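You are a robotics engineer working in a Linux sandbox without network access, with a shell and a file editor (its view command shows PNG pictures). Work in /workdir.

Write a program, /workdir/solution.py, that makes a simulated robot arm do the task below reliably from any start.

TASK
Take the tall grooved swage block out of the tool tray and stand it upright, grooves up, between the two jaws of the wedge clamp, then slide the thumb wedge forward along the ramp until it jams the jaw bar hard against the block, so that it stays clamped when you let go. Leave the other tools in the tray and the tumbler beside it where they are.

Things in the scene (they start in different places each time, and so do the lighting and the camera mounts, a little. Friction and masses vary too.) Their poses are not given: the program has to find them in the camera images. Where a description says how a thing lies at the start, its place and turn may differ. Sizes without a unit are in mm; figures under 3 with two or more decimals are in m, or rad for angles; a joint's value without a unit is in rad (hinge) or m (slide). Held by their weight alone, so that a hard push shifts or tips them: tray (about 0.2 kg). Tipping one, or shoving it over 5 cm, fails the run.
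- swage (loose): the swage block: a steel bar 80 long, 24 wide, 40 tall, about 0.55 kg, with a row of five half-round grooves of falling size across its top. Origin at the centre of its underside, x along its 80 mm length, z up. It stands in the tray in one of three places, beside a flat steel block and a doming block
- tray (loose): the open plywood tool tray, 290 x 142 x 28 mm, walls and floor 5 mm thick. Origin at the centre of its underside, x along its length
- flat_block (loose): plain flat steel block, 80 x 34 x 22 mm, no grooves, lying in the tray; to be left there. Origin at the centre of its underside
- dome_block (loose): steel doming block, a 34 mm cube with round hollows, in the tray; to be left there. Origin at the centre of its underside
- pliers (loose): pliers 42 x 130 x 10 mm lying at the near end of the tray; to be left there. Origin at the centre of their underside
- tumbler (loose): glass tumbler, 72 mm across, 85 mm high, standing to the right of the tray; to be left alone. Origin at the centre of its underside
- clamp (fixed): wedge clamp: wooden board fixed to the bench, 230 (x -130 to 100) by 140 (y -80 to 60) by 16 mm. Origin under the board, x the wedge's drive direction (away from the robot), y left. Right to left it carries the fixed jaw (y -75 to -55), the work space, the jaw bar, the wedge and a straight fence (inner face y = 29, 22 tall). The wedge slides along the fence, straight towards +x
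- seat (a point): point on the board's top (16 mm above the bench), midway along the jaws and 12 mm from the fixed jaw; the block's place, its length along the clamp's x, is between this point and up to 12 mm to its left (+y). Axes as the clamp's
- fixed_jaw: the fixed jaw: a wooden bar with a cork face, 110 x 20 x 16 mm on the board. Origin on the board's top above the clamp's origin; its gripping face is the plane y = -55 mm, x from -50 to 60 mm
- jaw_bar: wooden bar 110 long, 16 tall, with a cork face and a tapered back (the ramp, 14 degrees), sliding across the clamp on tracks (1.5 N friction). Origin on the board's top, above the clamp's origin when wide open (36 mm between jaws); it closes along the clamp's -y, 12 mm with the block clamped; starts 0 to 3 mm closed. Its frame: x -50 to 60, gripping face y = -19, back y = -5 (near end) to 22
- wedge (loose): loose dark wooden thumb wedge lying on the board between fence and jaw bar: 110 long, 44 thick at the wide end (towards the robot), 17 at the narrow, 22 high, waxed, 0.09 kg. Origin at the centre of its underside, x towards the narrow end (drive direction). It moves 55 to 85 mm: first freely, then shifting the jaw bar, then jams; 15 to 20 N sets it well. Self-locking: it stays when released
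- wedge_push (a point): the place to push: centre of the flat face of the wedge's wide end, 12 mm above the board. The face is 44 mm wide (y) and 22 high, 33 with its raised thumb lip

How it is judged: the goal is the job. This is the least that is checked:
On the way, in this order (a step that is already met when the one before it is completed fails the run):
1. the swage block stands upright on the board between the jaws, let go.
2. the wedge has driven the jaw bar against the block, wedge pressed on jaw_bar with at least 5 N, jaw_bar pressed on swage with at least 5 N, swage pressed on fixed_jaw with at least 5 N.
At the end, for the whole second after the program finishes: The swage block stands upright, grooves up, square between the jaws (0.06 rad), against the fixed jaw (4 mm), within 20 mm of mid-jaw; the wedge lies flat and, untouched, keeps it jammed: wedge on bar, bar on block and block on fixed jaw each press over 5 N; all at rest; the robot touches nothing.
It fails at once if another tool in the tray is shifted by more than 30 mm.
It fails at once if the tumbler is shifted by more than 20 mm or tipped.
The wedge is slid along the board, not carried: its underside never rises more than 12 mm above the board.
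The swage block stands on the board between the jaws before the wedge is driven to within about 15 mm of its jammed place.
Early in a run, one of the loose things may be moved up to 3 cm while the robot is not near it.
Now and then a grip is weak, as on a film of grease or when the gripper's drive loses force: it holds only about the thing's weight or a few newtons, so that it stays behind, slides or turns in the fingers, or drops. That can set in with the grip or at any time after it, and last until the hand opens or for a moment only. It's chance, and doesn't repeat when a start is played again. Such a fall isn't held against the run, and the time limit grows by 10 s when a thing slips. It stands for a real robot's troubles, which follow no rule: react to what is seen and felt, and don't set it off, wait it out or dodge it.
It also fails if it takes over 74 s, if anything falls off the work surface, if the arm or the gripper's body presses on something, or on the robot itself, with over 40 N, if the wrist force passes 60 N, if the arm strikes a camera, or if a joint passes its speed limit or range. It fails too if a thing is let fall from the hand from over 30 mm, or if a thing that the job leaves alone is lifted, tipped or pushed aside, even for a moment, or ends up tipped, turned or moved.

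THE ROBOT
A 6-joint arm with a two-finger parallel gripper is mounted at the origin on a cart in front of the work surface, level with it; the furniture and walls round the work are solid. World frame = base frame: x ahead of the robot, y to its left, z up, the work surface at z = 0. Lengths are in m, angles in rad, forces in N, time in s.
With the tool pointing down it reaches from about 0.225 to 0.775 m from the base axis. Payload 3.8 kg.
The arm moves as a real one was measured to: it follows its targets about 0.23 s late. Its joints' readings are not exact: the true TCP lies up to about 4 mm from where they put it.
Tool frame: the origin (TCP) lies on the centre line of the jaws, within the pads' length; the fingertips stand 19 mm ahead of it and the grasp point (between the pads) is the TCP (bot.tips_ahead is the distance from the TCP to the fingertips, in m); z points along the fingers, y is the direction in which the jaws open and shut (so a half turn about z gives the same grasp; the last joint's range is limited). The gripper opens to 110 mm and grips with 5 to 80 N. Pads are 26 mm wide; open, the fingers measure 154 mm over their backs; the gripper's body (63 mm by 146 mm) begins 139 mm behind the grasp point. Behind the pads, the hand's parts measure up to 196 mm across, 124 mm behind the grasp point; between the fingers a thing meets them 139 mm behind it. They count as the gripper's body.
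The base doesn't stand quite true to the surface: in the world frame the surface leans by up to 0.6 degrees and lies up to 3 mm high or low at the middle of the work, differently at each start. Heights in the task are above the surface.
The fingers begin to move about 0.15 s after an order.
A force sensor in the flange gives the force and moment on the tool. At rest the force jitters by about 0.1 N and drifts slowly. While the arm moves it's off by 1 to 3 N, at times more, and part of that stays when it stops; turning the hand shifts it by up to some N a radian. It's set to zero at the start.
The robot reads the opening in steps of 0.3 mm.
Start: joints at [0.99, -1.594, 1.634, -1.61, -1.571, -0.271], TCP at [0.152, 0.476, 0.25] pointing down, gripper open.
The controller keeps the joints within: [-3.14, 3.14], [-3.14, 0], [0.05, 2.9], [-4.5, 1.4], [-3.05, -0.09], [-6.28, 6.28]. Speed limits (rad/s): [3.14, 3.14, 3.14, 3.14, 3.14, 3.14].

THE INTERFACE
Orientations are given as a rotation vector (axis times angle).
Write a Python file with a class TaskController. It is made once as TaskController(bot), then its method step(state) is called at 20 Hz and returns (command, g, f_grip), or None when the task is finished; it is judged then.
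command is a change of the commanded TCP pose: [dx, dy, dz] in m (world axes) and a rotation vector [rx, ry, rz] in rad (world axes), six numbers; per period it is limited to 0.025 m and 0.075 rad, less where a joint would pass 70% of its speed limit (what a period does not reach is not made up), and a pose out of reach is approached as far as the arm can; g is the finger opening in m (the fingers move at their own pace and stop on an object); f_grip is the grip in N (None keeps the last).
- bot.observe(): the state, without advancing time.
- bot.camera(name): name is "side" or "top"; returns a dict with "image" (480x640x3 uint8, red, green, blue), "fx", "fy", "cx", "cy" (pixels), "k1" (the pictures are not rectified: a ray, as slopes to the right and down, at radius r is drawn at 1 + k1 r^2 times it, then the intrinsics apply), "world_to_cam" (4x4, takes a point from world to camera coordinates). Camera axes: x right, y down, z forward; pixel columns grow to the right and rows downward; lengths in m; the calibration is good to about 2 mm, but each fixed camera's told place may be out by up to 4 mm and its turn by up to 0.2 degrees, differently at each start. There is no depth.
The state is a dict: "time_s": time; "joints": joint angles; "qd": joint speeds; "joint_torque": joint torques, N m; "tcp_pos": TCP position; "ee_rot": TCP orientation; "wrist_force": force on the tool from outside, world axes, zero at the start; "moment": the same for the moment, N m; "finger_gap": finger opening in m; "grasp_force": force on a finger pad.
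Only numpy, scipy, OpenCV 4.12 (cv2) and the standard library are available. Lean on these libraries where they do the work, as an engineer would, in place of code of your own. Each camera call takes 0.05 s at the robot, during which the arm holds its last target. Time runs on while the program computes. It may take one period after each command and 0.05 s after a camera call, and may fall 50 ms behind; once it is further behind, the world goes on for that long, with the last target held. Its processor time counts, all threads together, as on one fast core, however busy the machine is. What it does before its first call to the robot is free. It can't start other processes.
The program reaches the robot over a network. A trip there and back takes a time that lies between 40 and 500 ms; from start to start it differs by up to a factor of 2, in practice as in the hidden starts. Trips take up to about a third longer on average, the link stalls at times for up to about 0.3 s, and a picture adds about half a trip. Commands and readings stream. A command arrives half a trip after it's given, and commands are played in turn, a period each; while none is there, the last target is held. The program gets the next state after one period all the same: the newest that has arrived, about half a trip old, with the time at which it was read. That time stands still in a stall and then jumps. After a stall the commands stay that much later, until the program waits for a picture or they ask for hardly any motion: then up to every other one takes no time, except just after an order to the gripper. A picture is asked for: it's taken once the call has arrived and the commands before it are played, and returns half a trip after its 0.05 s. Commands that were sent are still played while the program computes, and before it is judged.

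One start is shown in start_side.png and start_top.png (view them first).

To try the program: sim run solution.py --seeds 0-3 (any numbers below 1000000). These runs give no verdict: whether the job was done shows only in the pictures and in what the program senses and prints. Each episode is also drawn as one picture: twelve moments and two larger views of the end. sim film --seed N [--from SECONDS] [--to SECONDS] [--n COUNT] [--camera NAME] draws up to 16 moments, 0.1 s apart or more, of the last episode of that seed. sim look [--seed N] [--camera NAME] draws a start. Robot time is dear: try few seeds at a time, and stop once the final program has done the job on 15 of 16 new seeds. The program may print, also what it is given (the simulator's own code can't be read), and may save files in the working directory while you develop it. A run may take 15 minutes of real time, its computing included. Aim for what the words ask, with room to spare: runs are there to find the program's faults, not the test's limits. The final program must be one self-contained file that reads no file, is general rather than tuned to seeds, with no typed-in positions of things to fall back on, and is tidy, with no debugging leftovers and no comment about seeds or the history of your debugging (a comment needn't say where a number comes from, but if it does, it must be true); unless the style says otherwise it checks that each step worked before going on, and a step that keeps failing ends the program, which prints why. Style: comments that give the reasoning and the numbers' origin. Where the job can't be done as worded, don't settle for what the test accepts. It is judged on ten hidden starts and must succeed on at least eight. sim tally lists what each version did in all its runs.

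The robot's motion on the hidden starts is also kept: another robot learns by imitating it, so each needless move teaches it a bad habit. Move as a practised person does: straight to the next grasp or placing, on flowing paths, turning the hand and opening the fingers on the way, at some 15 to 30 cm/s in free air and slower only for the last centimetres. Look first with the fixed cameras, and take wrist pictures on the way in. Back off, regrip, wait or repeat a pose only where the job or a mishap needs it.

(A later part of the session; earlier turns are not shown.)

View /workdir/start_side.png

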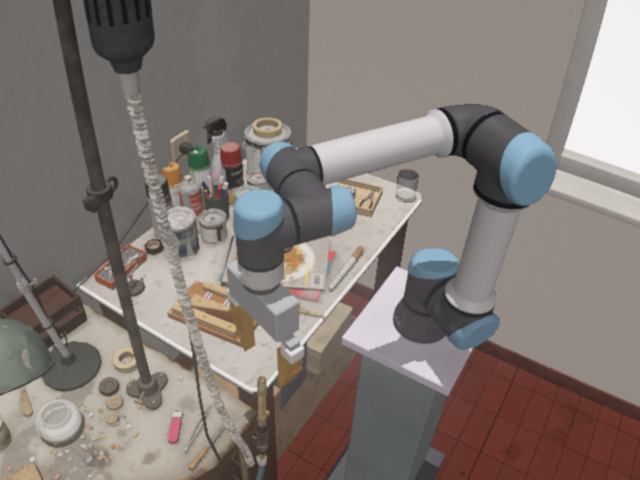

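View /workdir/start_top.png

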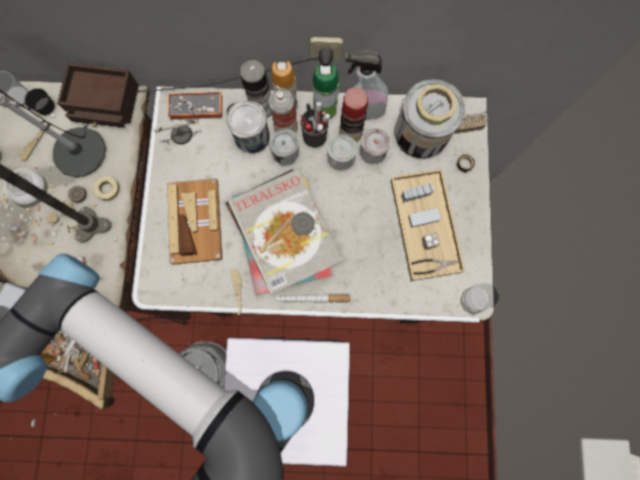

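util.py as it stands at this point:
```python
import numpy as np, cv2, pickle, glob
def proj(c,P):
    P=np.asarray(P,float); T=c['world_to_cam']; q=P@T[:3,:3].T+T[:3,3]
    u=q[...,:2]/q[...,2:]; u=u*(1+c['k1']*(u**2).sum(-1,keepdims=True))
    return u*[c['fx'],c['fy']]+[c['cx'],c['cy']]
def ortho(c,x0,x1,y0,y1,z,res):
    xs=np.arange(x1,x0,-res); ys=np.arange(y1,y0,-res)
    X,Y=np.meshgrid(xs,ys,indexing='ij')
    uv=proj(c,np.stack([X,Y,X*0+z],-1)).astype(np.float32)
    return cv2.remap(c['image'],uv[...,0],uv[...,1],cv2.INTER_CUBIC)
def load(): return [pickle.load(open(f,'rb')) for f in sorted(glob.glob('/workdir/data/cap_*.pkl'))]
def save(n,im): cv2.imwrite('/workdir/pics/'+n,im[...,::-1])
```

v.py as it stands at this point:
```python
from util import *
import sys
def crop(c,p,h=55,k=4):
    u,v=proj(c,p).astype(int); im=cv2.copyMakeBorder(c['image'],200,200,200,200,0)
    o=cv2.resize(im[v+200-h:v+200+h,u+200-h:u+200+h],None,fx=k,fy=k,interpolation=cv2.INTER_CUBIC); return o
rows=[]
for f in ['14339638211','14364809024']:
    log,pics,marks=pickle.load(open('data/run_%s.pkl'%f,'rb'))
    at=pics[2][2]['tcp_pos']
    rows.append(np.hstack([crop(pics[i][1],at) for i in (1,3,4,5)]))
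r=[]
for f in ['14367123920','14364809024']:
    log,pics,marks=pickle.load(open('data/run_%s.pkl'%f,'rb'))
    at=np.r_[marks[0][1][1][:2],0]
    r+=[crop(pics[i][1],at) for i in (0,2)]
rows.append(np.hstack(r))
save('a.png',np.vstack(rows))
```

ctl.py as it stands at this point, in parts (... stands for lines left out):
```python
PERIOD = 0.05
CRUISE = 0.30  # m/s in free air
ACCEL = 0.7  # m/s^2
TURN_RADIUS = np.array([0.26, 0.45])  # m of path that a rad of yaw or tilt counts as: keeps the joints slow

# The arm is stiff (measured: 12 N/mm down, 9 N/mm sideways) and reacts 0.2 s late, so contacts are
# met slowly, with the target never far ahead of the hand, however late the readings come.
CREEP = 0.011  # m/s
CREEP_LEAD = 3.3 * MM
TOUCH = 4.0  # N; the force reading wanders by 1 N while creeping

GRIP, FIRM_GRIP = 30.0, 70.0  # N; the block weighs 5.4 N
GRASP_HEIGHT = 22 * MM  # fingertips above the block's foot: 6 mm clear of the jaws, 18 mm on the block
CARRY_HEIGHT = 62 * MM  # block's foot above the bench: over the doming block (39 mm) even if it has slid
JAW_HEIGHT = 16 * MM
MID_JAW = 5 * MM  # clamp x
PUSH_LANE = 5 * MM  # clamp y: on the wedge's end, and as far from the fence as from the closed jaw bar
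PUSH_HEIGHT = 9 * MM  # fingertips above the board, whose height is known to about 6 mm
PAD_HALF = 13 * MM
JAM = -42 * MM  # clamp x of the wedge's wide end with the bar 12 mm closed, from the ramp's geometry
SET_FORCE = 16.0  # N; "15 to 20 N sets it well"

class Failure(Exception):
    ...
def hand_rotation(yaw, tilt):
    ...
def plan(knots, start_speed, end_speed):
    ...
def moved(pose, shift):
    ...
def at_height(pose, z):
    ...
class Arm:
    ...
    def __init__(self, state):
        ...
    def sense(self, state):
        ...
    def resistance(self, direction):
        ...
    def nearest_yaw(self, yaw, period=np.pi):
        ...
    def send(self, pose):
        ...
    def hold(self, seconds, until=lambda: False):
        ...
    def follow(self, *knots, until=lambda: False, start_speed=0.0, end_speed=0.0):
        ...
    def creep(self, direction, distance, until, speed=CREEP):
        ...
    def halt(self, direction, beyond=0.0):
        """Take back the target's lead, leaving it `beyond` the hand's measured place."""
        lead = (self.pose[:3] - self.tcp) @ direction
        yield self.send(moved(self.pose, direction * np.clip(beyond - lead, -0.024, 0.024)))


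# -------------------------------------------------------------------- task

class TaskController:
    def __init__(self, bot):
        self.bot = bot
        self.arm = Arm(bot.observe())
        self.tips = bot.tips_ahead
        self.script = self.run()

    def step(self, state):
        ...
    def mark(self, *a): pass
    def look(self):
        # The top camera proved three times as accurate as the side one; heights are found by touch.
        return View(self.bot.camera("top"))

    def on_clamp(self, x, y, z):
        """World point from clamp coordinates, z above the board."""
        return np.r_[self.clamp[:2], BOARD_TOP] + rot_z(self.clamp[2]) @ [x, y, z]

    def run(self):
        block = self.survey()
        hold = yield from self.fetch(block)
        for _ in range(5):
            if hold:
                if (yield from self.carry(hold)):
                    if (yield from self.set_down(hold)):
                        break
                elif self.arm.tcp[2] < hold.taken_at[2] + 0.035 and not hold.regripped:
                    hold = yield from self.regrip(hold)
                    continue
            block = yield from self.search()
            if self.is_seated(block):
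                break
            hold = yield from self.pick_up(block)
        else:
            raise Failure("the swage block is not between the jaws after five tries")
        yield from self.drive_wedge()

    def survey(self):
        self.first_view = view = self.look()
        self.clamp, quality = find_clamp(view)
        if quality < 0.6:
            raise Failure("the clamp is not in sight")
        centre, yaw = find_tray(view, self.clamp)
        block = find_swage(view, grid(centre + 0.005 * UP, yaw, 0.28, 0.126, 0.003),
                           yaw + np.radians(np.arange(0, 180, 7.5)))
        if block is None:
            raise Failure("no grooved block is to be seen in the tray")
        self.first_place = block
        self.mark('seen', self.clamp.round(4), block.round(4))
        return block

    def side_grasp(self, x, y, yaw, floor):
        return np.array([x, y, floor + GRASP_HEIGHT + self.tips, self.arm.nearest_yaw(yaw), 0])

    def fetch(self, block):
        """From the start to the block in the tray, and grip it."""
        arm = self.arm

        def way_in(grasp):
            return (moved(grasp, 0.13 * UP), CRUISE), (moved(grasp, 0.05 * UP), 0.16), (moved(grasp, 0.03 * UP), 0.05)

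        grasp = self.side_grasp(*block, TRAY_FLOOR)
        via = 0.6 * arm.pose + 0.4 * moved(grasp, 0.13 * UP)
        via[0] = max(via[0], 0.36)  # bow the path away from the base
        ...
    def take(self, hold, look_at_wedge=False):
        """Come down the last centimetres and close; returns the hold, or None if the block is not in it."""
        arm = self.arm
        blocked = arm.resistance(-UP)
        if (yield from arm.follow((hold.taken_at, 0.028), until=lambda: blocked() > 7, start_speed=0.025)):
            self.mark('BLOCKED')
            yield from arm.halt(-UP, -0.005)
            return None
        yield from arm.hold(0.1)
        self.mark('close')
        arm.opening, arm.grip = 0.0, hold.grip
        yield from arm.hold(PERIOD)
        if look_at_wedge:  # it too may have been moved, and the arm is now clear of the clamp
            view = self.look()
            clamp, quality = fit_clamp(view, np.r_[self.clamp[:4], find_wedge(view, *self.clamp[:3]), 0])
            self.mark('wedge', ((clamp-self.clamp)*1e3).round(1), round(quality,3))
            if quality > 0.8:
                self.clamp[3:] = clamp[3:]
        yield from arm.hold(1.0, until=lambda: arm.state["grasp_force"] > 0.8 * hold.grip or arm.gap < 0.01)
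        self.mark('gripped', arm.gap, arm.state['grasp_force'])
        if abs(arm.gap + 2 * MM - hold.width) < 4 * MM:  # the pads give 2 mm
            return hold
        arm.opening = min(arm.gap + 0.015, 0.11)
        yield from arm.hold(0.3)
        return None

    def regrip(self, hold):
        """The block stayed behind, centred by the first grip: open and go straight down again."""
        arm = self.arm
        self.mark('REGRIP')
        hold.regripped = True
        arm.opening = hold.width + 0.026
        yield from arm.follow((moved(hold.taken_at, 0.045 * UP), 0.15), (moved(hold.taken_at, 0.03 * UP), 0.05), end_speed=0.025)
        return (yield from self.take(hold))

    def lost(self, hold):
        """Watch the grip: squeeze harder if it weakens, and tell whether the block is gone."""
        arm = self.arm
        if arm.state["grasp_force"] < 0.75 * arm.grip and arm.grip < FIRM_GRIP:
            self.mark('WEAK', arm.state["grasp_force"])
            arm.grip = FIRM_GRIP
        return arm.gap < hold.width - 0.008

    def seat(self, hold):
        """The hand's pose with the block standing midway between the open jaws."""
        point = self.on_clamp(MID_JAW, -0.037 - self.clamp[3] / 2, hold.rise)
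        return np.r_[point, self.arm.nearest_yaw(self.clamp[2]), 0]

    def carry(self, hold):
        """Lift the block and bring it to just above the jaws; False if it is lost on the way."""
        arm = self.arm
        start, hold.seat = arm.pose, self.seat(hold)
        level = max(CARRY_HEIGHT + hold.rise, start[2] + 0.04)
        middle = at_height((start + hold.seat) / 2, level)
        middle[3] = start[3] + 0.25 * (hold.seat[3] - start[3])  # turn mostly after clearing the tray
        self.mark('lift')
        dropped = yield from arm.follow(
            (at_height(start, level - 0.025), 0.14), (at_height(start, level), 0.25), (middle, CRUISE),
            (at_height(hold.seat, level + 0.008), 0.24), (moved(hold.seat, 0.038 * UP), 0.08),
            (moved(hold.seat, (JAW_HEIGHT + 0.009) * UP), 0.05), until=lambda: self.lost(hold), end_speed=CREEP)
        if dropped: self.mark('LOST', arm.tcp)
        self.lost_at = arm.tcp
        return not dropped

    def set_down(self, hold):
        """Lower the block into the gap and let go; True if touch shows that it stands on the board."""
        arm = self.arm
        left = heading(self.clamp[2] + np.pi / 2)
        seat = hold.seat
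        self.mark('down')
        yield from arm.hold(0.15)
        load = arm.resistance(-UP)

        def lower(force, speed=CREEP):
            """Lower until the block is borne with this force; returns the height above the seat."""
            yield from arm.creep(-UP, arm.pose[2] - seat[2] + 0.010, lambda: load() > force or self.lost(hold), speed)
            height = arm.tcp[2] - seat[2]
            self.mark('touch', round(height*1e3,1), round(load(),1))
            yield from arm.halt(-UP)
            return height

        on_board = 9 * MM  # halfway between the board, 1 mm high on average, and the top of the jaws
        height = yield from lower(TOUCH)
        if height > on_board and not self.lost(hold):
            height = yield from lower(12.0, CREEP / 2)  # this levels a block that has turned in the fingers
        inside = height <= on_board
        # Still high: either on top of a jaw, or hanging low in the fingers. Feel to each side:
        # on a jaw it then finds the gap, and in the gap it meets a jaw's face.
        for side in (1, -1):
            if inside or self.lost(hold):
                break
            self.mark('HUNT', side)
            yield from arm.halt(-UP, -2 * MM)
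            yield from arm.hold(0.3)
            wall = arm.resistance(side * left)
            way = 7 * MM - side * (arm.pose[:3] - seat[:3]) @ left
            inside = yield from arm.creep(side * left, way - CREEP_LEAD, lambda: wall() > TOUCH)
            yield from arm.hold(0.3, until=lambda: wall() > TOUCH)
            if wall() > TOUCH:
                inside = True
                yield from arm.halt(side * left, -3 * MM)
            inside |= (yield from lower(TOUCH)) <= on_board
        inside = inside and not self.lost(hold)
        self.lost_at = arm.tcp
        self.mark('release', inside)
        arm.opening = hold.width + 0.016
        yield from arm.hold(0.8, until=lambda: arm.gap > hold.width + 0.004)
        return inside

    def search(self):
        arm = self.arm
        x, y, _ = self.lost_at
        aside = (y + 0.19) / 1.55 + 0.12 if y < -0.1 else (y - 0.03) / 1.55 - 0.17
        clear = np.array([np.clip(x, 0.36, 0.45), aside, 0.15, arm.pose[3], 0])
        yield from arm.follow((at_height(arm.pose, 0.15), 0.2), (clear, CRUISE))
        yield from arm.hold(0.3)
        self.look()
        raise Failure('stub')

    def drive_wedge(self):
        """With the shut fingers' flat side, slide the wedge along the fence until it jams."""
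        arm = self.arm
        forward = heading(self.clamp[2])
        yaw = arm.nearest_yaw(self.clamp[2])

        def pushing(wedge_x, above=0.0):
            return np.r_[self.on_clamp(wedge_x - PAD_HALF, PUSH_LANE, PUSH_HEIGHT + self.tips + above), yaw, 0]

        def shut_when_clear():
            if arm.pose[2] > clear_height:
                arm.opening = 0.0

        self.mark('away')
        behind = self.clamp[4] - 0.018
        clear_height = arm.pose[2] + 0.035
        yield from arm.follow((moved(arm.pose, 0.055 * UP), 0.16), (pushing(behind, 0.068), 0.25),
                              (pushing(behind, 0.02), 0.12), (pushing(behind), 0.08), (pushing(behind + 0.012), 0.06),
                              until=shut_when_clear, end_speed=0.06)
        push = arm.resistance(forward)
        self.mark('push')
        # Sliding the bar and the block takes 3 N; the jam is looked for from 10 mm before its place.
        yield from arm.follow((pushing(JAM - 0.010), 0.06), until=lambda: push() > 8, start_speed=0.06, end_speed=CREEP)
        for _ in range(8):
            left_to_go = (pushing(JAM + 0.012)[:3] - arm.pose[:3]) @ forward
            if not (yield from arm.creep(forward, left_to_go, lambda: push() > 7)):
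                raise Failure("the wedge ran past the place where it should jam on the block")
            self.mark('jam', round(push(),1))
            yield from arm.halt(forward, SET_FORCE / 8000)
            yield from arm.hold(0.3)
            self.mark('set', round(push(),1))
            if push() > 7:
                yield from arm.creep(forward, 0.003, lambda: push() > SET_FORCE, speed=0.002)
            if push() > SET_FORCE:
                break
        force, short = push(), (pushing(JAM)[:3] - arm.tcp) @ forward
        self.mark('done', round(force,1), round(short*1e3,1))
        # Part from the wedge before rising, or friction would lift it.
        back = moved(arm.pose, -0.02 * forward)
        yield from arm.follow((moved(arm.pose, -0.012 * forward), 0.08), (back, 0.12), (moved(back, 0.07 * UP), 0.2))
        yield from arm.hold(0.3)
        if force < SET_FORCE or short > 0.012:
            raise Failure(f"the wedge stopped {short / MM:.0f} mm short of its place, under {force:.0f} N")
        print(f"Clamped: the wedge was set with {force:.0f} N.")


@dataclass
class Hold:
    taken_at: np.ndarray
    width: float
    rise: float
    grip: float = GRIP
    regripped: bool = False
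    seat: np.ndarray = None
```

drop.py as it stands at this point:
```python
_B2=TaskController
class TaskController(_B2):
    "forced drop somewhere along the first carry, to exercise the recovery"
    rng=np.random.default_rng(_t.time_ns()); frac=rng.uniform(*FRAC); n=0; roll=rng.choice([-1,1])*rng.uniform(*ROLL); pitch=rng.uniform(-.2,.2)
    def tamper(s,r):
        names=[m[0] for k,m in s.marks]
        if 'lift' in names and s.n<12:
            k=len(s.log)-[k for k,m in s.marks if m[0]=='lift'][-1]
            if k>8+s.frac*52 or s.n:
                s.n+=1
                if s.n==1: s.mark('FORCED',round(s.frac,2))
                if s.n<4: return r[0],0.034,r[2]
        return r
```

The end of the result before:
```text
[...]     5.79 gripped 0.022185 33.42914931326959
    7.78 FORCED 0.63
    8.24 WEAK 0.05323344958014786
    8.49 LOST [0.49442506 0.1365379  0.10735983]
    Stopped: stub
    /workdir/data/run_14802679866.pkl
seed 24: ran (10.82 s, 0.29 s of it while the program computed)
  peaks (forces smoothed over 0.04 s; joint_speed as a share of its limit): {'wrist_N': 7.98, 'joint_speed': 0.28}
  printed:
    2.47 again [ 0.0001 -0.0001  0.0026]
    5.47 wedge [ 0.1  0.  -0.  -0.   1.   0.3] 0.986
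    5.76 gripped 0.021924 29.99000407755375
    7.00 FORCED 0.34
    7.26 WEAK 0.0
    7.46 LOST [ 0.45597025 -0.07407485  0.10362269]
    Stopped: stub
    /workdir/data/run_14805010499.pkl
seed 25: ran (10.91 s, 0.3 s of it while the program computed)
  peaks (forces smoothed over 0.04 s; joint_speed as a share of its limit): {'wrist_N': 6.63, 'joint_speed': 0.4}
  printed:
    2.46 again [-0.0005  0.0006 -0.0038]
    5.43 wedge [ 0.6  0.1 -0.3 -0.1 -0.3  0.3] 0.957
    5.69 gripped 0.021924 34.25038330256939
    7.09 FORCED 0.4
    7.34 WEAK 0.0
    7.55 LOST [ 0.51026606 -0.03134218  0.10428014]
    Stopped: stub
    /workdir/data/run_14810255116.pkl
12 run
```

```bash
cd /workdir; cat > v.py <<'E'
from util import *
import sys
def crop(c,p,h=50,k=4):
    u,v=proj(c,p).astype(int); im=cv2.copyMakeBorder(c['image'],200,200,200,200,0)
    o=cv2.resize(im[v+200-h:v+200+h,u+200-h:u+200+h],None,fx=k,fy=k,interpolation=cv2.INTER_CUBIC); return o
L=[]
for f in sorted(glob.glob('data/run_*')):
    log,pics,marks=pickle.load(open(f,'rb')); M={m[0]:(k,m) for k,m in marks}
    if len(pics)<5: continue
    at=log[M['WEAK'][0]][0]['tcp_pos']*[1,1,0]+[0,.03,0]
    L.append(np.hstack([crop(pics[3][1],at),crop(pics[4][1],at,25,8)])); print(f,at)
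L+=[L[0]*0]*(-len(L)%2)
a=np.vstack([np.hstack(L[i:i+2]) for i in range(0,len(L),2)])
save('a.png',a[:1200]); save('b.png',a[1200:])
E
python3 v.py
```

View /workdir/pics/a.png

View /workdir/pics/b.png

```text
data/run_14768252584.pkl [ 0.37928264 -0.27940953  0.        ]
data/run_14771524606.pkl [0.5035016  0.22918542 0.        ]
data/run_14773613336.pkl [0.46847121 0.28145902 0.        ]
data/run_14775220463.pkl [ 0.47145864 -0.09492595  0.        ]
data/run_14786309122.pkl [ 0.47482465 -0.11687815  0.        ]
data/run_14786799053.pkl [0.5108624  0.08132041 0.        ]
data/run_14790992196.pkl [0.48864648 0.2026906  0.        ]
data/run_14802161343.pkl [ 0.52582726 -0.32408222  0.        ]
data/run_14802679866.pkl [0.4963983 0.0994131 0.       ]
data/run_14805010499.pkl [ 0.45344628 -0.10041895  0.        ]
data/run_14810255116.pkl [ 0.50055321 -0.05903739  0.        ]
```

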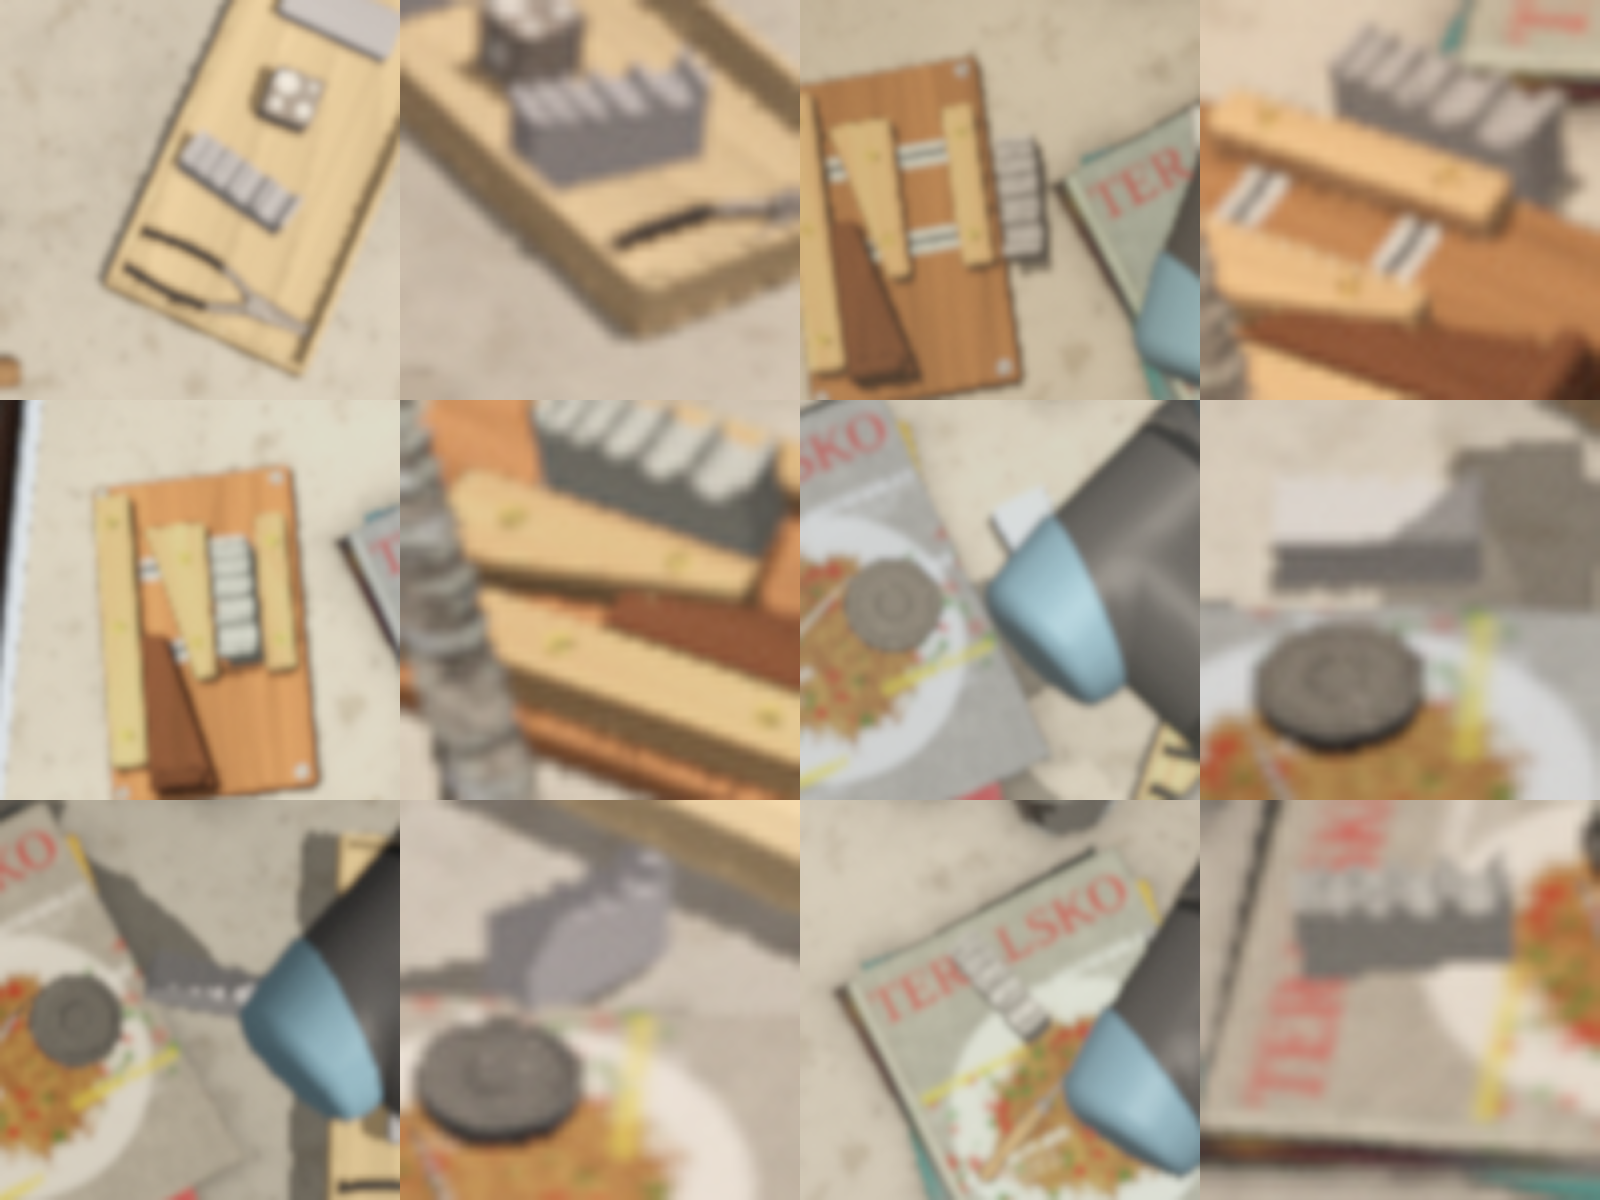

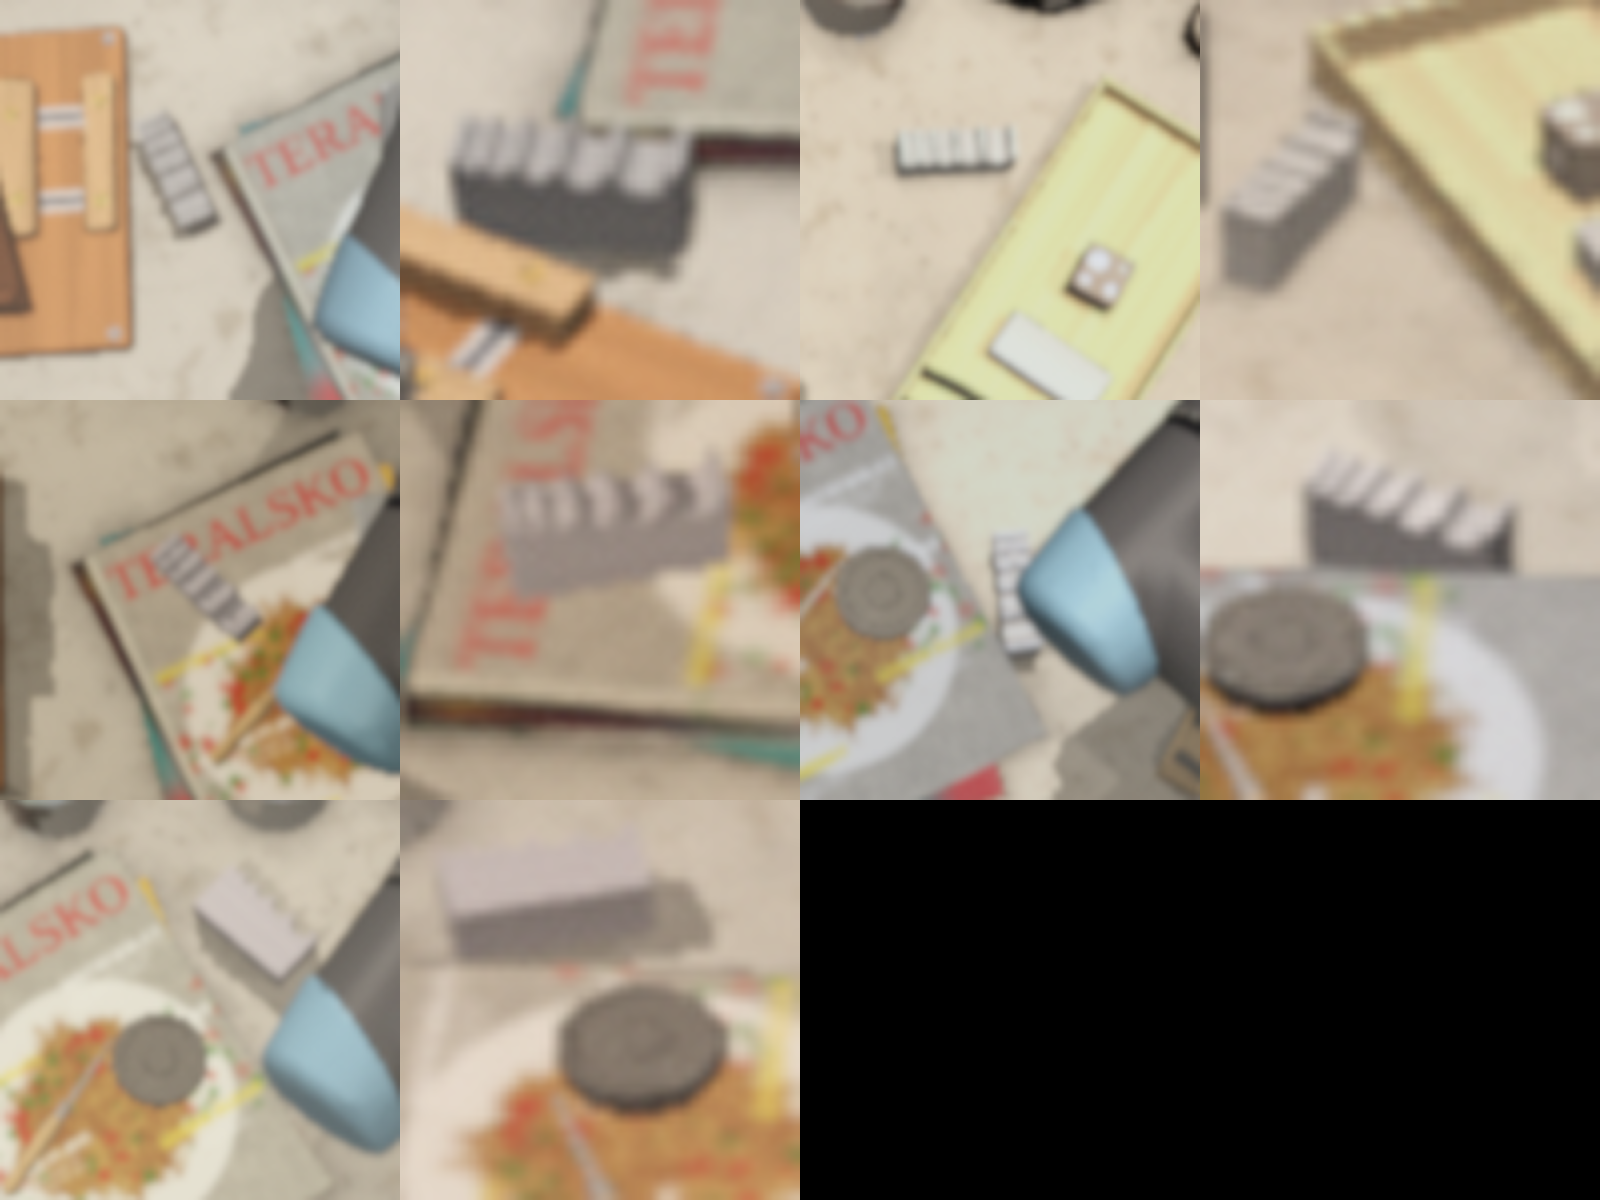

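```bash
cd /workdir; cat >> vision.py <<'E'


def ripple(values):
    """How much each column of samples, 2 mm apart along a bar, rises and falls at the grooves' pitch."""
    return abs(values[:-6] - 2 * values[3:-3] + values[6:]).mean(0)


def find_fallen(view, first_view, first_place, near):
    """The block after a mishap, from what has changed since the first picture, or None.

    Returns (x, y, yaw, lying); if it lies on its side, its grooves face its left.
    """
    steel = np.median(woodiness(first_view.sample(grid([*first_place[:2], 0.043], first_place[2], 0.06, 0.012, 0.003))))

    def evidence(points):
        now, before = view.sample(points), first_view.sample(points)
        shade = np.clip((now * before).sum(-1) / ((before**2).sum(-1) + 1), 0.4, 1)  # a shadow is no change
        changed = np.clip(np.linalg.norm(now - shade[..., None] * before, axis=-1) / 5 - 0.4, 0, 1)
        offset = abs((points - [*first_place[:2], 0]) @ rot_z(first_place[2]))
        changed[(offset[..., 0] < 0.044) & (offset[..., 1] < 0.018)] = 1  # there it was steel before as well
        return changed * np.clip((steel + 0.07 - woodiness(now)) / 0.03, 0, 1)

    area = grid([*near[:2], 0.025], 0.0, 0.26, 0.36, 0.004)
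    _, at, yaw = best_rectangle(evidence(area), area, 0.084, 0.038, np.radians(np.arange(0, 180, 10)))
    area = grid(at, yaw, 0.13, 0.10, 0.002)
    field = evidence(area)
    if DBG is not None: DBG.append((view.sample(area),field))
    fits = [best_rectangle(field, area, 0.084, width, yaw + np.radians(np.arange(-12, 13, 3)), 0.008)
            for width in (0.028, 0.036, 0.044)]
    score, at, yaw = max(fits, key=lambda found: found[0])
    strip = grid(at, yaw, 0.076, 0.052, 0.002)
    print([round(f[0],2) for f in fits], groove_contrast(view, *at[:2], yaw, at[2]).round(4), ripple(evidence(strip)).round(1),ripple(view.sample(strip).mean(-1)).round(0))
    if score < 0.3:
        return None
    if groove_contrast(view, *at[:2], yaw, at[2]) > 0.007:
        return at[0], at[1], yaw, False
    notches = ripple(evidence(strip))
    right, left = notches[:9].sum(), notches[-9:].sum()
    return at[0], at[1], yaw + (np.pi if right > left else 0), True
E
python3 - <<'E'
s=open('ctl.py').read()
def rep(a,b):
    global s
    assert s.count(a)==1,a
    s=s.replace(a,b)
def between(a,b,new):
    global s
    i=s.index(a); j=s.index(b,i) if b else len(s); s=s[:i]+new+s[j:]
between('\n\n@dataclass\nclass Hold',None,'')
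rep('class TaskController:','''@dataclass
class Hold:
    """How the block sits in the hand, and so how the hand must be when the block is seated."""
    taken_at: np.ndarray  # the hand's pose on closing
    width: float  # of the block, between the pads
    rise: float  # the TCP's height over the foot of the upright block
    aside: float = 0.0  # the TCP's distance to the left of the seated block's middle
    tilt: float = 0.0  # the hand's tilt with the block upright

    @property
    def by_ends(self):
        return self.width > SWAGE[1]


class TaskController:''')
rep("        self.tips = bot.tips_ahead\n","        self.tips = bot.tips_ahead\n        self.start_pose = self.arm.pose\n")
between('    def run(self):','    def survey','''    def run(self):
        hold = yield from self.fetch(self.survey())
        for _ in range(6):
            if hold and (yield from self.carry(hold)):
                if (yield from self.set_down(hold)):
                    break
            elif hold and np.linalg.norm(self.arm.tcp - hold.taken_at[:3]) < 0.035:
                hold = yield from self.regrip(hold)
                continue
            x, y, yaw, lying = yield from self.search()
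            if not lying and self.is_seated(x, y, yaw):
                break
            hold = yield from (self.pick_lying if lying else self.pick_standing)(x, y, yaw)
        else:
            raise Failure("the swage block is not between the jaws after six tries")
        yield from self.drive_wedge()

''')
between('    def side_grasp','    def fetch','''    def upright_hold(self, x, y, yaw, floor, by_ends=False):
        rise = GRASP_HEIGHT + self.tips
        pose = np.array([x, y, floor + rise, self.arm.nearest_yaw(yaw + by_ends * np.pi / 2), 0])
        return Hold(pose, SWAGE[0] if by_ends else SWAGE[1], rise)

''')
between('        def way_in(grasp)','    def take(','''        def way_in(hold):
            return [(moved(hold.taken_at, z * UP), speed) for z, speed in ((0.13, CRUISE), (0.05, 0.16), (0.028, 0.05))]

        hold = self.upright_hold(*block, TRAY_FLOOR)
        via = 0.6 * arm.pose + 0.4 * way_in(hold)[0][0]
        via[0] = max(via[0], 0.36)  # bow the path away from the base
        arm.opening = hold.width + FINGER_ROOM
        # The block may have been moved: look again just before the wrist comes to hide it.
        if (yield from arm.follow((via, CRUISE), *way_in(hold), until=lambda: arm.pose[1] < block[1] + 0.31)):
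            again = find_swage(self.look(), grid([*block[:2], 0.025], block[2], 0.17, 0.12, 0.003),
                               block[2] + np.radians(np.arange(-30, 31, 10)))
            self.mark('again', None if again is None else (again - block).round(4))
            if again is not None:
                hold = self.upright_hold(*again, TRAY_FLOOR)
            yield from arm.follow(*way_in(hold), start_speed=CRUISE, end_speed=REACH_IN)
        return (yield from self.take(hold, look_at_wedge=True))

''')
rep("(hold.taken_at, 0.028), until=lambda: blocked() > 7, start_speed=0.025)","(hold.taken_at, REACH_IN), until=lambda: blocked() > 6, start_speed=REACH_IN)")
rep("            yield from arm.halt(-UP, -0.005)\n","            yield from arm.halt(-UP, -0.005)\n")
rep("        arm.opening, arm.grip = 0.0, hold.grip\n","        # Held by its ends, a block on its side needs the firm grip so as not to swing.\n        arm.opening, arm.grip = 0.0, FIRM_GRIP if hold.tilt else GRIP\n")
rep('0.8 * hold.grip','0.8 * arm.grip')
between("        hold.regripped = True","        return (yield from self.take(hold))","""        arm.opening = hold.width + FINGER_ROOM
        yield from arm.follow((moved(hold.taken_at, 0.045 * UP), 0.15), (moved(hold.taken_at, 0.028 * UP), 0.05),
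                              end_speed=REACH_IN)
""")
between('    def seat(self','    def set_down','''    def carry(self, hold):
        """Lift the block and bring it to just above the jaws; False if it is lost on the way."""
        arm = self.arm
        if hold.tilt:  # lean over the fixed jaw, away from the wedge and the fence
            yaw = arm.nearest_yaw(self.clamp[2] - np.sign(hold.tilt) * np.pi / 2, 2 * np.pi)
        else:
            yaw = arm.nearest_yaw(self.clamp[2] + hold.by_ends * np.pi / 2)
        mid_gap = MID_GAP - self.clamp[3] / 2
        start, seat = arm.pose, np.r_[self.on_clamp(MID_JAW, mid_gap + hold.aside, hold.rise), yaw, hold.tilt]
        level = max(CARRY_HEIGHT + hold.rise, start[2] + 0.04)

        def along(share, turned):
            pose = at_height(start + share * (seat - start), level)
            return np.r_[pose[:3], start[3] + turned * (yaw - start[3]), 0], CRUISE

        # A leaning hand turns while it passes through the vertical, an upright one mostly after the tray.
        across = [along(0.3, 0), along(0.7, 1)] if hold.tilt else [along(0.5, 0.25)]
        self.mark('lift')
        self.seat = seat
        dropped = yield from arm.follow(
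            (at_height(start, level - 0.025), 0.14), (at_height(start, level), 0.25), *across,
            (at_height(seat, level + 0.008), 0.24), (moved(seat, 0.038 * UP), 0.08),
            (moved(seat, (JAW_HEIGHT + 0.008) * UP), 0.05), until=lambda: self.lost(hold), end_speed=CREEP)
        if dropped: self.mark('LOST', arm.tcp)
        return not dropped

''')
rep("        seat = hold.seat\n","        seat = self.seat\n")
rep("        self.lost_at = arm.tcp\n        self.mark('release'","        self.mark('release'")
between('    def search(self)','    def drive_wedge','''    def search(self):
        """Find the block after a mishap, from where the arm stood for the first picture.

        With the arm's shadow as it was then, grey steel can be told from the grey bench.
        """
        arm = self.arm
        near = arm.tcp - [0, 0.03, 0]  # the loss is felt late, when the hand has gone on a little
        clear = np.r_[self.start_pose[:3], arm.nearest_yaw(self.start_pose[3]), 0]
        up = at_height(arm.pose, max(arm.pose[2] + 0.02, 0.15))
        via = (up + clear) / 2
        via[0] = max(via[0], 0.36)
        yield from arm.follow((up, 0.2), (via, CRUISE), (clear, CRUISE))
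        yield from arm.hold(0.35)
        found = find_fallen(self.look(), self.first_view, self.first_place, near)
        self.mark('FOUND', found and np.round(found,3), near.round(3))
        if found is None:
            raise Failure("the swage block is not to be seen near where it was lost")
        return found

    def in_clamp_frame(self, x, y):
        return ((np.array([x, y, 0]) - self.on_clamp(0, 0, 0)) @ rot_z(self.clamp[2]))[:2]

    def is_seated(self, x, y, yaw):
        along, across = self.in_clamp_frame(x, y)
        return abs(along - MID_JAW) < 0.014 and abs(across - MID_GAP) < 0.009 and abs(wrap(yaw - self.clamp[2])) < 0.2

    def feel_top(self, pose, height):
        """Touch the fallen block's top with shut fingers, as what it rests on is not known.

        `pose` would touch at bench level and `height` is the block's; returns the top's level.
        """
        arm = self.arm
        along, across = self.in_clamp_frame(*pose[:2])
        on_board = -0.14 < along < 0.11 and -0.09 < across < 0.07
        highest = height + (0.046 if on_board else 0.022)  # on the fence, or on the magazines, and a margin
        over = moved(pose, highest * UP)
        via = at_height((arm.pose + over) / 2, 0.2)
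        via[0], via[3:] = max(via[0], 0.36), (pose[3], 0)
        arm.opening = 0.0
        yield from arm.follow((via, CRUISE), (moved(over, 0.07 * UP), 0.25), (moved(over, 0.015 * UP), 0.08),
                              (over, 0.05), end_speed=CREEP)
        yield from arm.hold(0.25)
        load = arm.resistance(-UP)
        touched = yield from arm.creep(-UP, highest - height + 0.010, lambda: load() > TOUCH)
        top = arm.tcp[2] - pose[2]
        self.mark('TOP', touched, round(top*1e3,1))
        yield from arm.halt(-UP, -5 * MM)
        yield from arm.hold(0.15)
        return top if touched else None

    def open_round(self, hold):
        self.arm.opening = hold.width + FINGER_ROOM
        yield from self.arm.hold(0.8, until=lambda: self.arm.gap > hold.width + FINGER_ROOM / 2)

    def pick_standing(self, x, y, yaw):
        """Take an upright block by its sides or, if something beside it stops a finger, by its ends."""
        arm = self.arm
        top = yield from self.feel_top(np.array([x, y, self.tips, arm.nearest_yaw(yaw), 0]), SWAGE[2])
        if top is None:
            return None
        for by_ends in (False, True):
            hold = self.upright_hold(x, y, yaw, top - SWAGE[2], by_ends)
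            if by_ends:
                yield from arm.follow((at_height(arm.pose, top + self.tips + 0.025), 0.12),
                                      (moved(hold.taken_at, 0.043 * UP), 0.25), (moved(hold.taken_at, 0.028 * UP), 0.05))
            yield from self.open_round(hold)
            if (yield from self.take(hold)):
                return hold
        return None

    def pick_lying(self, x, y, yaw):
        """Take a block that lies on its side by its ends, leaning over its grooves.

        A quarter turn about the jaws' axis then stands it up, with the hand leaning the other way.
        """
        arm = self.arm
        centre, grooves = np.array([x, y, 0]), heading(yaw + np.pi / 2)
        for lean in np.radians([45, 38, 30, 22]):  # less, if the wrist (0.4 m up the hand) would be out of reach
            if 0.28 < np.linalg.norm(centre + 0.4 * np.sin(lean) * grooves) < 0.72:
                break
        hand_yaw = arm.nearest_yaw(yaw + np.pi / 2)
        sign = np.sign(heading(hand_yaw) @ grooves)
        up_the_hand = np.sin(lean) * grooves + np.cos(lean) * UP
        to_low_corner = PAD_HALF * (np.cos(lean) * grooves - np.sin(lean) * UP) - self.tips * up_the_hand
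        top = yield from self.feel_top(np.r_[centre - to_low_corner, hand_yaw, sign * lean], SWAGE[1])
        if top is None:
            return None
        # The tips' low corner stops 4 mm above the ground, and their middle 7 mm from the block's
        # towards the grooves, so that they clear the jaws once the block is upright.
        centre[2] = top - SWAGE[1] / 2
        tcp = 0.007 * grooves + (PAD_HALF * np.sin(lean) - 0.008) * UP + self.tips * up_the_hand
        hold = Hold(np.r_[centre + tcp, hand_yaw, sign * lean], SWAGE[0], rise=SWAGE[2] / 2 + tcp @ grooves,
                    aside=-tcp[2], tilt=sign * (lean - np.pi / 2))
        yield from self.open_round(hold)
        return (yield from self.take(hold))

''')
rep("""        clear_height = arm.pose[2] + 0.035
        yield from arm.follow((moved(arm.pose, 0.055 * UP), 0.16), (pushing(behind, 0.068), 0.25),
                              (pushing(behind, 0.02), 0.12), (pushing(behind), 0.08), (pushing(behind + 0.012), 0.06),
                              until=shut_when_clear, end_speed=0.06)
""","""        clear_height = BOARD_TOP + SWAGE[2] + self.tips + 0.017
        rise = [(moved(arm.pose, 0.055 * UP), 0.16)] if arm.pose[2] < clear_height else []
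        yield from arm.follow(*rise, (pushing(behind, 0.068), 0.27), (pushing(behind, 0.02), 0.12),
                              (pushing(behind), 0.08), (pushing(behind + 0.012), 0.07),
                              until=shut_when_clear, end_speed=0.07)
""")
rep("from 10 mm before its place","from 9 mm before its place")
rep("(pushing(JAM - 0.010), 0.06), until=lambda: push() > 8, start_speed=0.06","(pushing(JAM - 0.009), 0.07), until=lambda: push() > 8, start_speed=0.07")
rep("lambda: push() > 7)):","lambda: push() > 7, speed=0.011)):")
rep("CREEP = 0.011  # m/s\nCREEP_LEAD = 3.3 * MM","CREEP = 0.013  # m/s\nCREEP_LEAD = 4 * MM\nREACH_IN = 0.025  # m/s, for the fingers' way down beside the block")
rep("MID_JAW = 5 * MM  # clamp x","FINGER_ROOM = 26 * MM  # opening beyond the block's width; the tapered tips still clear its neighbours\nMID_JAW, MID_GAP = 5 * MM, -37 * MM  # clamp x and y of the middle of the wide open jaws")
rep("SET_FORCE / 8000","SET_FORCE / 7000")
open('ctl.py','w').write(s)
E
cat > drop.py <<'E'
_B2=TaskController; _hr=hand_rotation; _ROLL=[0.]
def hand_rotation(yaw,tilt): return _hr(yaw,tilt)*Rotation.from_rotvec([_ROLL[0],0,0])
class TaskController(_B2):
    "forced drop somewhere along the first carry, to exercise the recovery"
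    rng=np.random.default_rng(_t.time_ns()); frac=rng.uniform(*FRAC); n=0; roll=rng.choice([-1,1])*rng.uniform(*ROLL)
    def tamper(s,r):
        ks=[k for k,m in s.marks if m[0]=='lift']
        if ks and s.n<60:
            k=len(s.log)-ks[-1]; k0=8+s.frac*52
            if not s.n and k>max(8,k0-16): _ROLL[0]+=np.clip(s.roll-_ROLL[0],-.035,.035)
            if k>k0 or s.n:
                s.n+=1
                if s.n==1: s.mark('FORCED',round(s.frac,2),round(_ROLL[0],2))
                if s.n>8: _ROLL[0]-=np.clip(_ROLL[0],-.025,.025)
                if s.n<4: return r[0],0.034,r[2]
        return r
E
cat > mk.sh <<'E'
cat vision.py ctl.py hook.py > dev.py
(cat dev.py; echo "FRAC=($1); ROLL=($2)"; cat drop.py) > dev_drop.py
E
sh mk.sh .15,.8 .3,.5; mv data/run_* old/; sim run dev_drop.py --seeds 26-31 | grep -v -e seen -e close -e lift -e again -e wedge\ \\[
```

```text
seed 26: stopped at 74.00 s: out of time (74.0 s, 0.33 s of it while the program computed)
  peaks (forces smoothed over 0.04 s; joint_speed as a share of its limit): {'wrist_N': 28.58, 'joint_speed': 0.4}
  printed:
    5.79 gripped 0.021924 34.43058639764786
    6.89 FORCED 0.28 0.46
    7.14 WEAK 0.0
    7.34 LOST [ 0.48944999 -0.09549479  0.10256091]
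    [0.6, 0.79, 0.86] 0.0009 [0.  0.  0.2 0.2 0.  0.  0.  0.  0.  0.  0.  0.  0.  0.  0.  0.  0.  0.
     0.  0.  0.  0.3 0.5 0.4 0.2 0.  0. ] [ 1.  1.  1.  1.  1.  1.  1.  1.  1.  1.  1.  1.  1.  1.  1.  1.  2.  5.
     10. 17. 22. 21. 14. 17. 25. 26. 20.]
    10.44 FOUND [ 0.485 -0.114  1.344  1.   ] [ 0.489 -0.125  0.103]
    15.82 TOP True 28.6
    17.77 BLOCKED
    [0.6, 0.79, 0.86] 0.0008 [0.  0.  0.1 0.2 0.1 0.  0.  0.  0.  0.  0.  0.  0.  0.  0.  0.  0.  0.
     0.  0.  0.  0.1 0.4 0.6 0.4 0.1 0. ] [ 1.  1.  1.  1.  1.  1.  1.  1.  1.  1.  1.  1.  1.  1.  1.  1.  1.  3.
      6. 12. 19. 22. 18. 14. 23. 27. 22.]
    21.43 FOUND [ 0.486 -0.115  1.344  1.   ] [ 0.475 -0.142  0.039]
    27.21 TOP True 28.2
    29.71 gripped 0.072036 71.34662311174907
    [0.61, 0.78, 0.87] 0.0012 [0.  0.  0.1 0.2 0.  0.  0.  0.  0.  0.  0.  0.  0.  0.  0.  0.  0.  0.
     0.  0.  0.  0.1 0.4 0.8 0.5 0.  0. ] [ 1.  1.  1.  1.  1.  1.  1.  1.  1.  1.  1.  1.  1.  1.  1.  1.  1.  2.
      4.  9. 17. 22. 20.  9. 12. 17. 15.]
    33.66 FOUND [ 0.491 -0.113  1.344  1.   ] [ 0.471 -0.142  0.032]
    40.08 TOP True 19.5
    41.92 BLOCKED
    [0.6, 0.78, 0.87] 0.001 [0.  0.  0.2 0.2 0.  0.  0.  0.  0.  0.  0.  0.  0.  0.  0.  0.  0.  0.
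     0.  0.  0.  0.3 0.6 0.6 0.2 0.  0. ] [ 1.  1.  1.  2.  1.  1.  1.  1.  0.  1.  1.  1.  1.  1.  1.  1.  1.  3.
      6. 13. 20. 21. 14.  8. 16. 16. 12.]
    45.58 FOUND [ 0.491 -0.112  1.344  1.   ] [ 0.482 -0.141  0.032]
    51.94 TOP True 19.7
    53.69 BLOCKED
    [0.6, 0.79, 0.87] 0.0008 [0.  0.1 0.2 0.1 0.  0.  0.  0.  0.  0.  0.  0.  0.  0.  0.  0.  0.  0.
     0.  0.  0.  0.4 0.7 0.6 0.1 0.  0. ] [ 1.  1.  1.  2.  1.  1.  1.  1.  0.  1.  1.  1.  1.  1.  1.  1.  1.  3.
      7. 14. 20. 21. 11.  9. 16. 16. 11.]
    57.34 FOUND [ 0.49  -0.113  1.344  1.   ] [ 0.482 -0.14   0.033]
    63.48 TOP True 19.4
    65.23 BLOCKED
    [0.61, 0.78, 0.87] 0.0009 [0.  0.  0.1 0.2 0.  0.  0.  0.  0.  0.  0.  0.  0.  0.  0.  0.  0.  0.
     0.  0.  0.  0.1 0.4 0.8 0.5 0.  0. ] [ 2.  1.  1.  1.  1.  1.  1.  0.  1.  1.  1.  1.  1.  1.  1.  1.  1.  2.
      4.  9. 17. 21. 19.  8. 13. 17. 15.]
    68.88 FOUND [ 0.492 -0.112  1.344  1.   ] [ 0.482 -0.141  0.033]
seed 27: ran (26.1 s, 0.28 s of it while the program computed)
  peaks (forces smoothed over 0.04 s; joint_speed as a share of its limit): {'wrist_N': 24.6, 'joint_speed': 0.59}
  printed:
    5.61 gripped 0.021924 29.954499900341034
    7.47 FORCED 0.58 0.49
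    7.67 WEAK 13.129549026489258
    7.97 LOST [0.42617559 0.16449462 0.1076291 ]
    [0.79, 0.74, 0.62] 0.0515 [0.  0.  0.  0.  0.1 0.6 0.5 0.3 0.1 0.1 0.1 0.1 0.  0.  0.1 0.  0.  0.
     0.  0.3 0.3 0.2 0.  0.  0.  0.  0. ] [ 5.  5.  5.  4.  3.  6. 10. 14. 15. 14. 15. 15. 15. 15. 15. 16. 15. 13.
     11.  8.  7.  8. 10. 11. 11.  7.  5.]
    10.26 FOUND [0.442 0.133 0.471 0.   ] [0.426 0.134 0.108]
    13.65 TOP True 58.6
    15.55 gripped 0.022185 32.06134183201357
    16.75 down
    18.95 touch 4.3 13.1
    19.00 release True
    19.30 away
    20.85 push
    23.15 jam 8.4
    23.50 set 16.9
    23.50 done 16.9 1.6
    Clamped: the wedge was set with 17 N.
    /workdir/data/run_15039556113.pkl
seed 28: ran (31.96 s, 0.33 s of it while the program computed)
  peaks (forces smoothed over 0.04 s; joint_speed as a share of its limit): {'wrist_N': 21.3, 'joint_speed': 0.32}
  printed:
    5.46 gripped 0.021924 29.97696856118864
    7.05 FORCED 0.47 0.37
    7.31 WEAK 0.0
    7.51 LOST [0.4573827  0.14232097 0.10685462]
    [0.79, 0.75, 0.62] 0.0446 [0.  0.  0.  0.  0.  0.3 0.8 0.4 0.1 0.  0.  0.  0.  0.  0.  0.  0.  0.
     0.1 0.2 0.3 0.2 0.1 0.  0.  0.  0. ] [31. 30. 29. 28. 27. 24. 18. 11.  8. 13. 14. 15. 15. 15. 15. 14. 13. 15.
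     17. 21. 23. 17. 10.  8.  9.  9.  8.]
    9.96 FOUND [0.466 0.143 2.513 0.   ] [0.457 0.112 0.107]
    13.99 TOP True 57.9
    15.04 BLOCKED
    19.79 gripped 0.077517 30.00325971870552
    21.24 down
    23.38 touch 2.7 8.9
    23.44 release True
    23.69 away
    26.39 push
    28.99 jam 7.4
    29.34 set 17.1
    29.34 done 17.1 -0.7
    Clamped: the wedge was set with 17 N.
    /workdir/data/run_15043667273.pkl
seed 29: ran (33.69 s, 0.33 s of it while the program computed)
  peaks (forces smoothed over 0.04 s; joint_speed as a share of its limit): {'wrist_N': 28.92, 'joint_speed': 0.52}
  printed:
    5.97 gripped 0.021924 29.97911632417754
    7.67 FORCED 0.51 0.47
    7.92 WEAK 14.611220061779022
    8.18 LOST [0.44259577 0.03440298 0.10544059]
    [0.6, 0.84, 0.83] 0.0018 [0.  0.  0.  0.3 0.5 0.1 0.1 0.  0.  0.1 0.  0.  0.  0.  0.  0.  0.  0.
     0.  0.  0.  0.3 0.8 0.9 0.3 0.  0. ] [10. 10.  9.  7.  5.  3.  2.  1.  2.  2.  2.  1.  1.  1.  1.  1.  1.  2.
      3.  6. 11. 15. 16. 14. 10.  6.  4.]
    10.78 FOUND [0.469 0.09  0.471 1.   ] [0.443 0.004 0.105]
    15.26 TOP True 36.3
    17.72 gripped 0.076734 69.95077595114708
    21.21 down
    24.12 touch 0.4 11.7
    24.17 release True
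    24.52 away
    27.22 push
    30.67 jam 8.3
    31.01 set 17.6
    31.01 done 17.6 -5.8
    Clamped: the wedge was set with 18 N.
    /workdir/data/run_15046110274.pkl
seed 30: ran (31.19 s, 0.31 s of it while the program computed)
  peaks (forces smoothed over 0.04 s; joint_speed as a share of its limit): {'wrist_N': 19.84, 'joint_speed': 0.47}
  printed:
    5.64 gripped 0.021924 34.319836758077145
    6.99 FORCED 0.37 -0.45
    7.24 WEAK 0.0
    7.44 LOST [0.46962904 0.03255797 0.10461331]
    [0.59, 0.82, 0.82] 0.0004 [0.  0.1 0.2 0.4 0.1 0.  0.  0.  0.  0.  0.  0.  0.  0.  0.  0.  0.  0.
     0.  0.  0.  0.4 0.9 0.6 0.2 0.  0. ] [ 7.  6.  6.  6.  4.  3.  1.  1.  1.  1.  1.  1.  1.  1.  1.  1.  1.  1.
      2.  7. 16. 25. 27. 21. 15. 13. 13.]
    10.13 FOUND [0.411 0.019 0.052 1.   ] [0.47  0.003 0.105]
    14.09 TOP True 42.9
    16.49 gripped 0.077517 71.53155166190118
    19.94 down
    21.79 touch 10.0 6.4
    21.94 touch 8.9 14.5
    21.99 release True
    22.28 away
    24.98 push
    28.18 jam 7.3
    28.54 set 17.5
    28.54 done 17.5 -7.8
    Clamped: the wedge was set with 17 N.
    /workdir/data/run_15074484142.pkl
seed 31: ran (33.63 s, 0.33 s of it while the program computed)
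  peaks (forces smoothed over 0.04 s; joint_speed as a share of its limit): {'wrist_N': 24.47, 'joint_speed': 0.43}
  printed:
    5.61 gripped 0.021924 30.120947174727917
    7.61 FORCED 0.63 -0.43
    7.86 WEAK 0.6054329470862285
    8.06 LOST [0.52949199 0.15461366 0.10751877]
    [0.58, 0.68, 0.86] 0.0008 [0.2 0.2 0.8 0.5 0.6 0.2 0.  0.  0.  0.  0.  0.  0.  0.  0.  0.  0.  0.
     0.  0.  0.  0.  0.  0.2 0.4 0.3 0.1] [11. 14. 24. 32. 31. 23. 13.  5.  2.  1.  1.  1.  1.  1.  1.  1.  1.  1.
      1.  1.  1.  2.  4.  8. 12. 14. 12.]
    10.71 FOUND [0.54  0.149 3.543 1.   ] [0.529 0.125 0.108]
    14.97 TOP True 39.3
    17.43 gripped 0.077256 69.63704303088889
    22.93 down
    25.38 touch -0.2 7.3
    25.43 release True
    25.73 away
    28.43 push
    30.68 jam 10.3
    30.93 set 21.2
    30.93 done 21.2 6.0
    Clamped: the wedge was set with 21 N.
    /workdir/data/run_15071089621.pkl
seed 26 drawn, picture: /workdir/pics/film_75_26.png
seed 27 drawn, picture: /workdir/pics/film_75_27.png
seed 28 drawn, picture: /workdir/pics/film_75_28.png
seed 29 drawn, picture: /workdir/pics/film_75_29.png
seed 30 drawn, picture: /workdir/pics/film_75_30.png
seed 31 drawn, picture: /workdir/pics/film_75_31.png
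6 run
```

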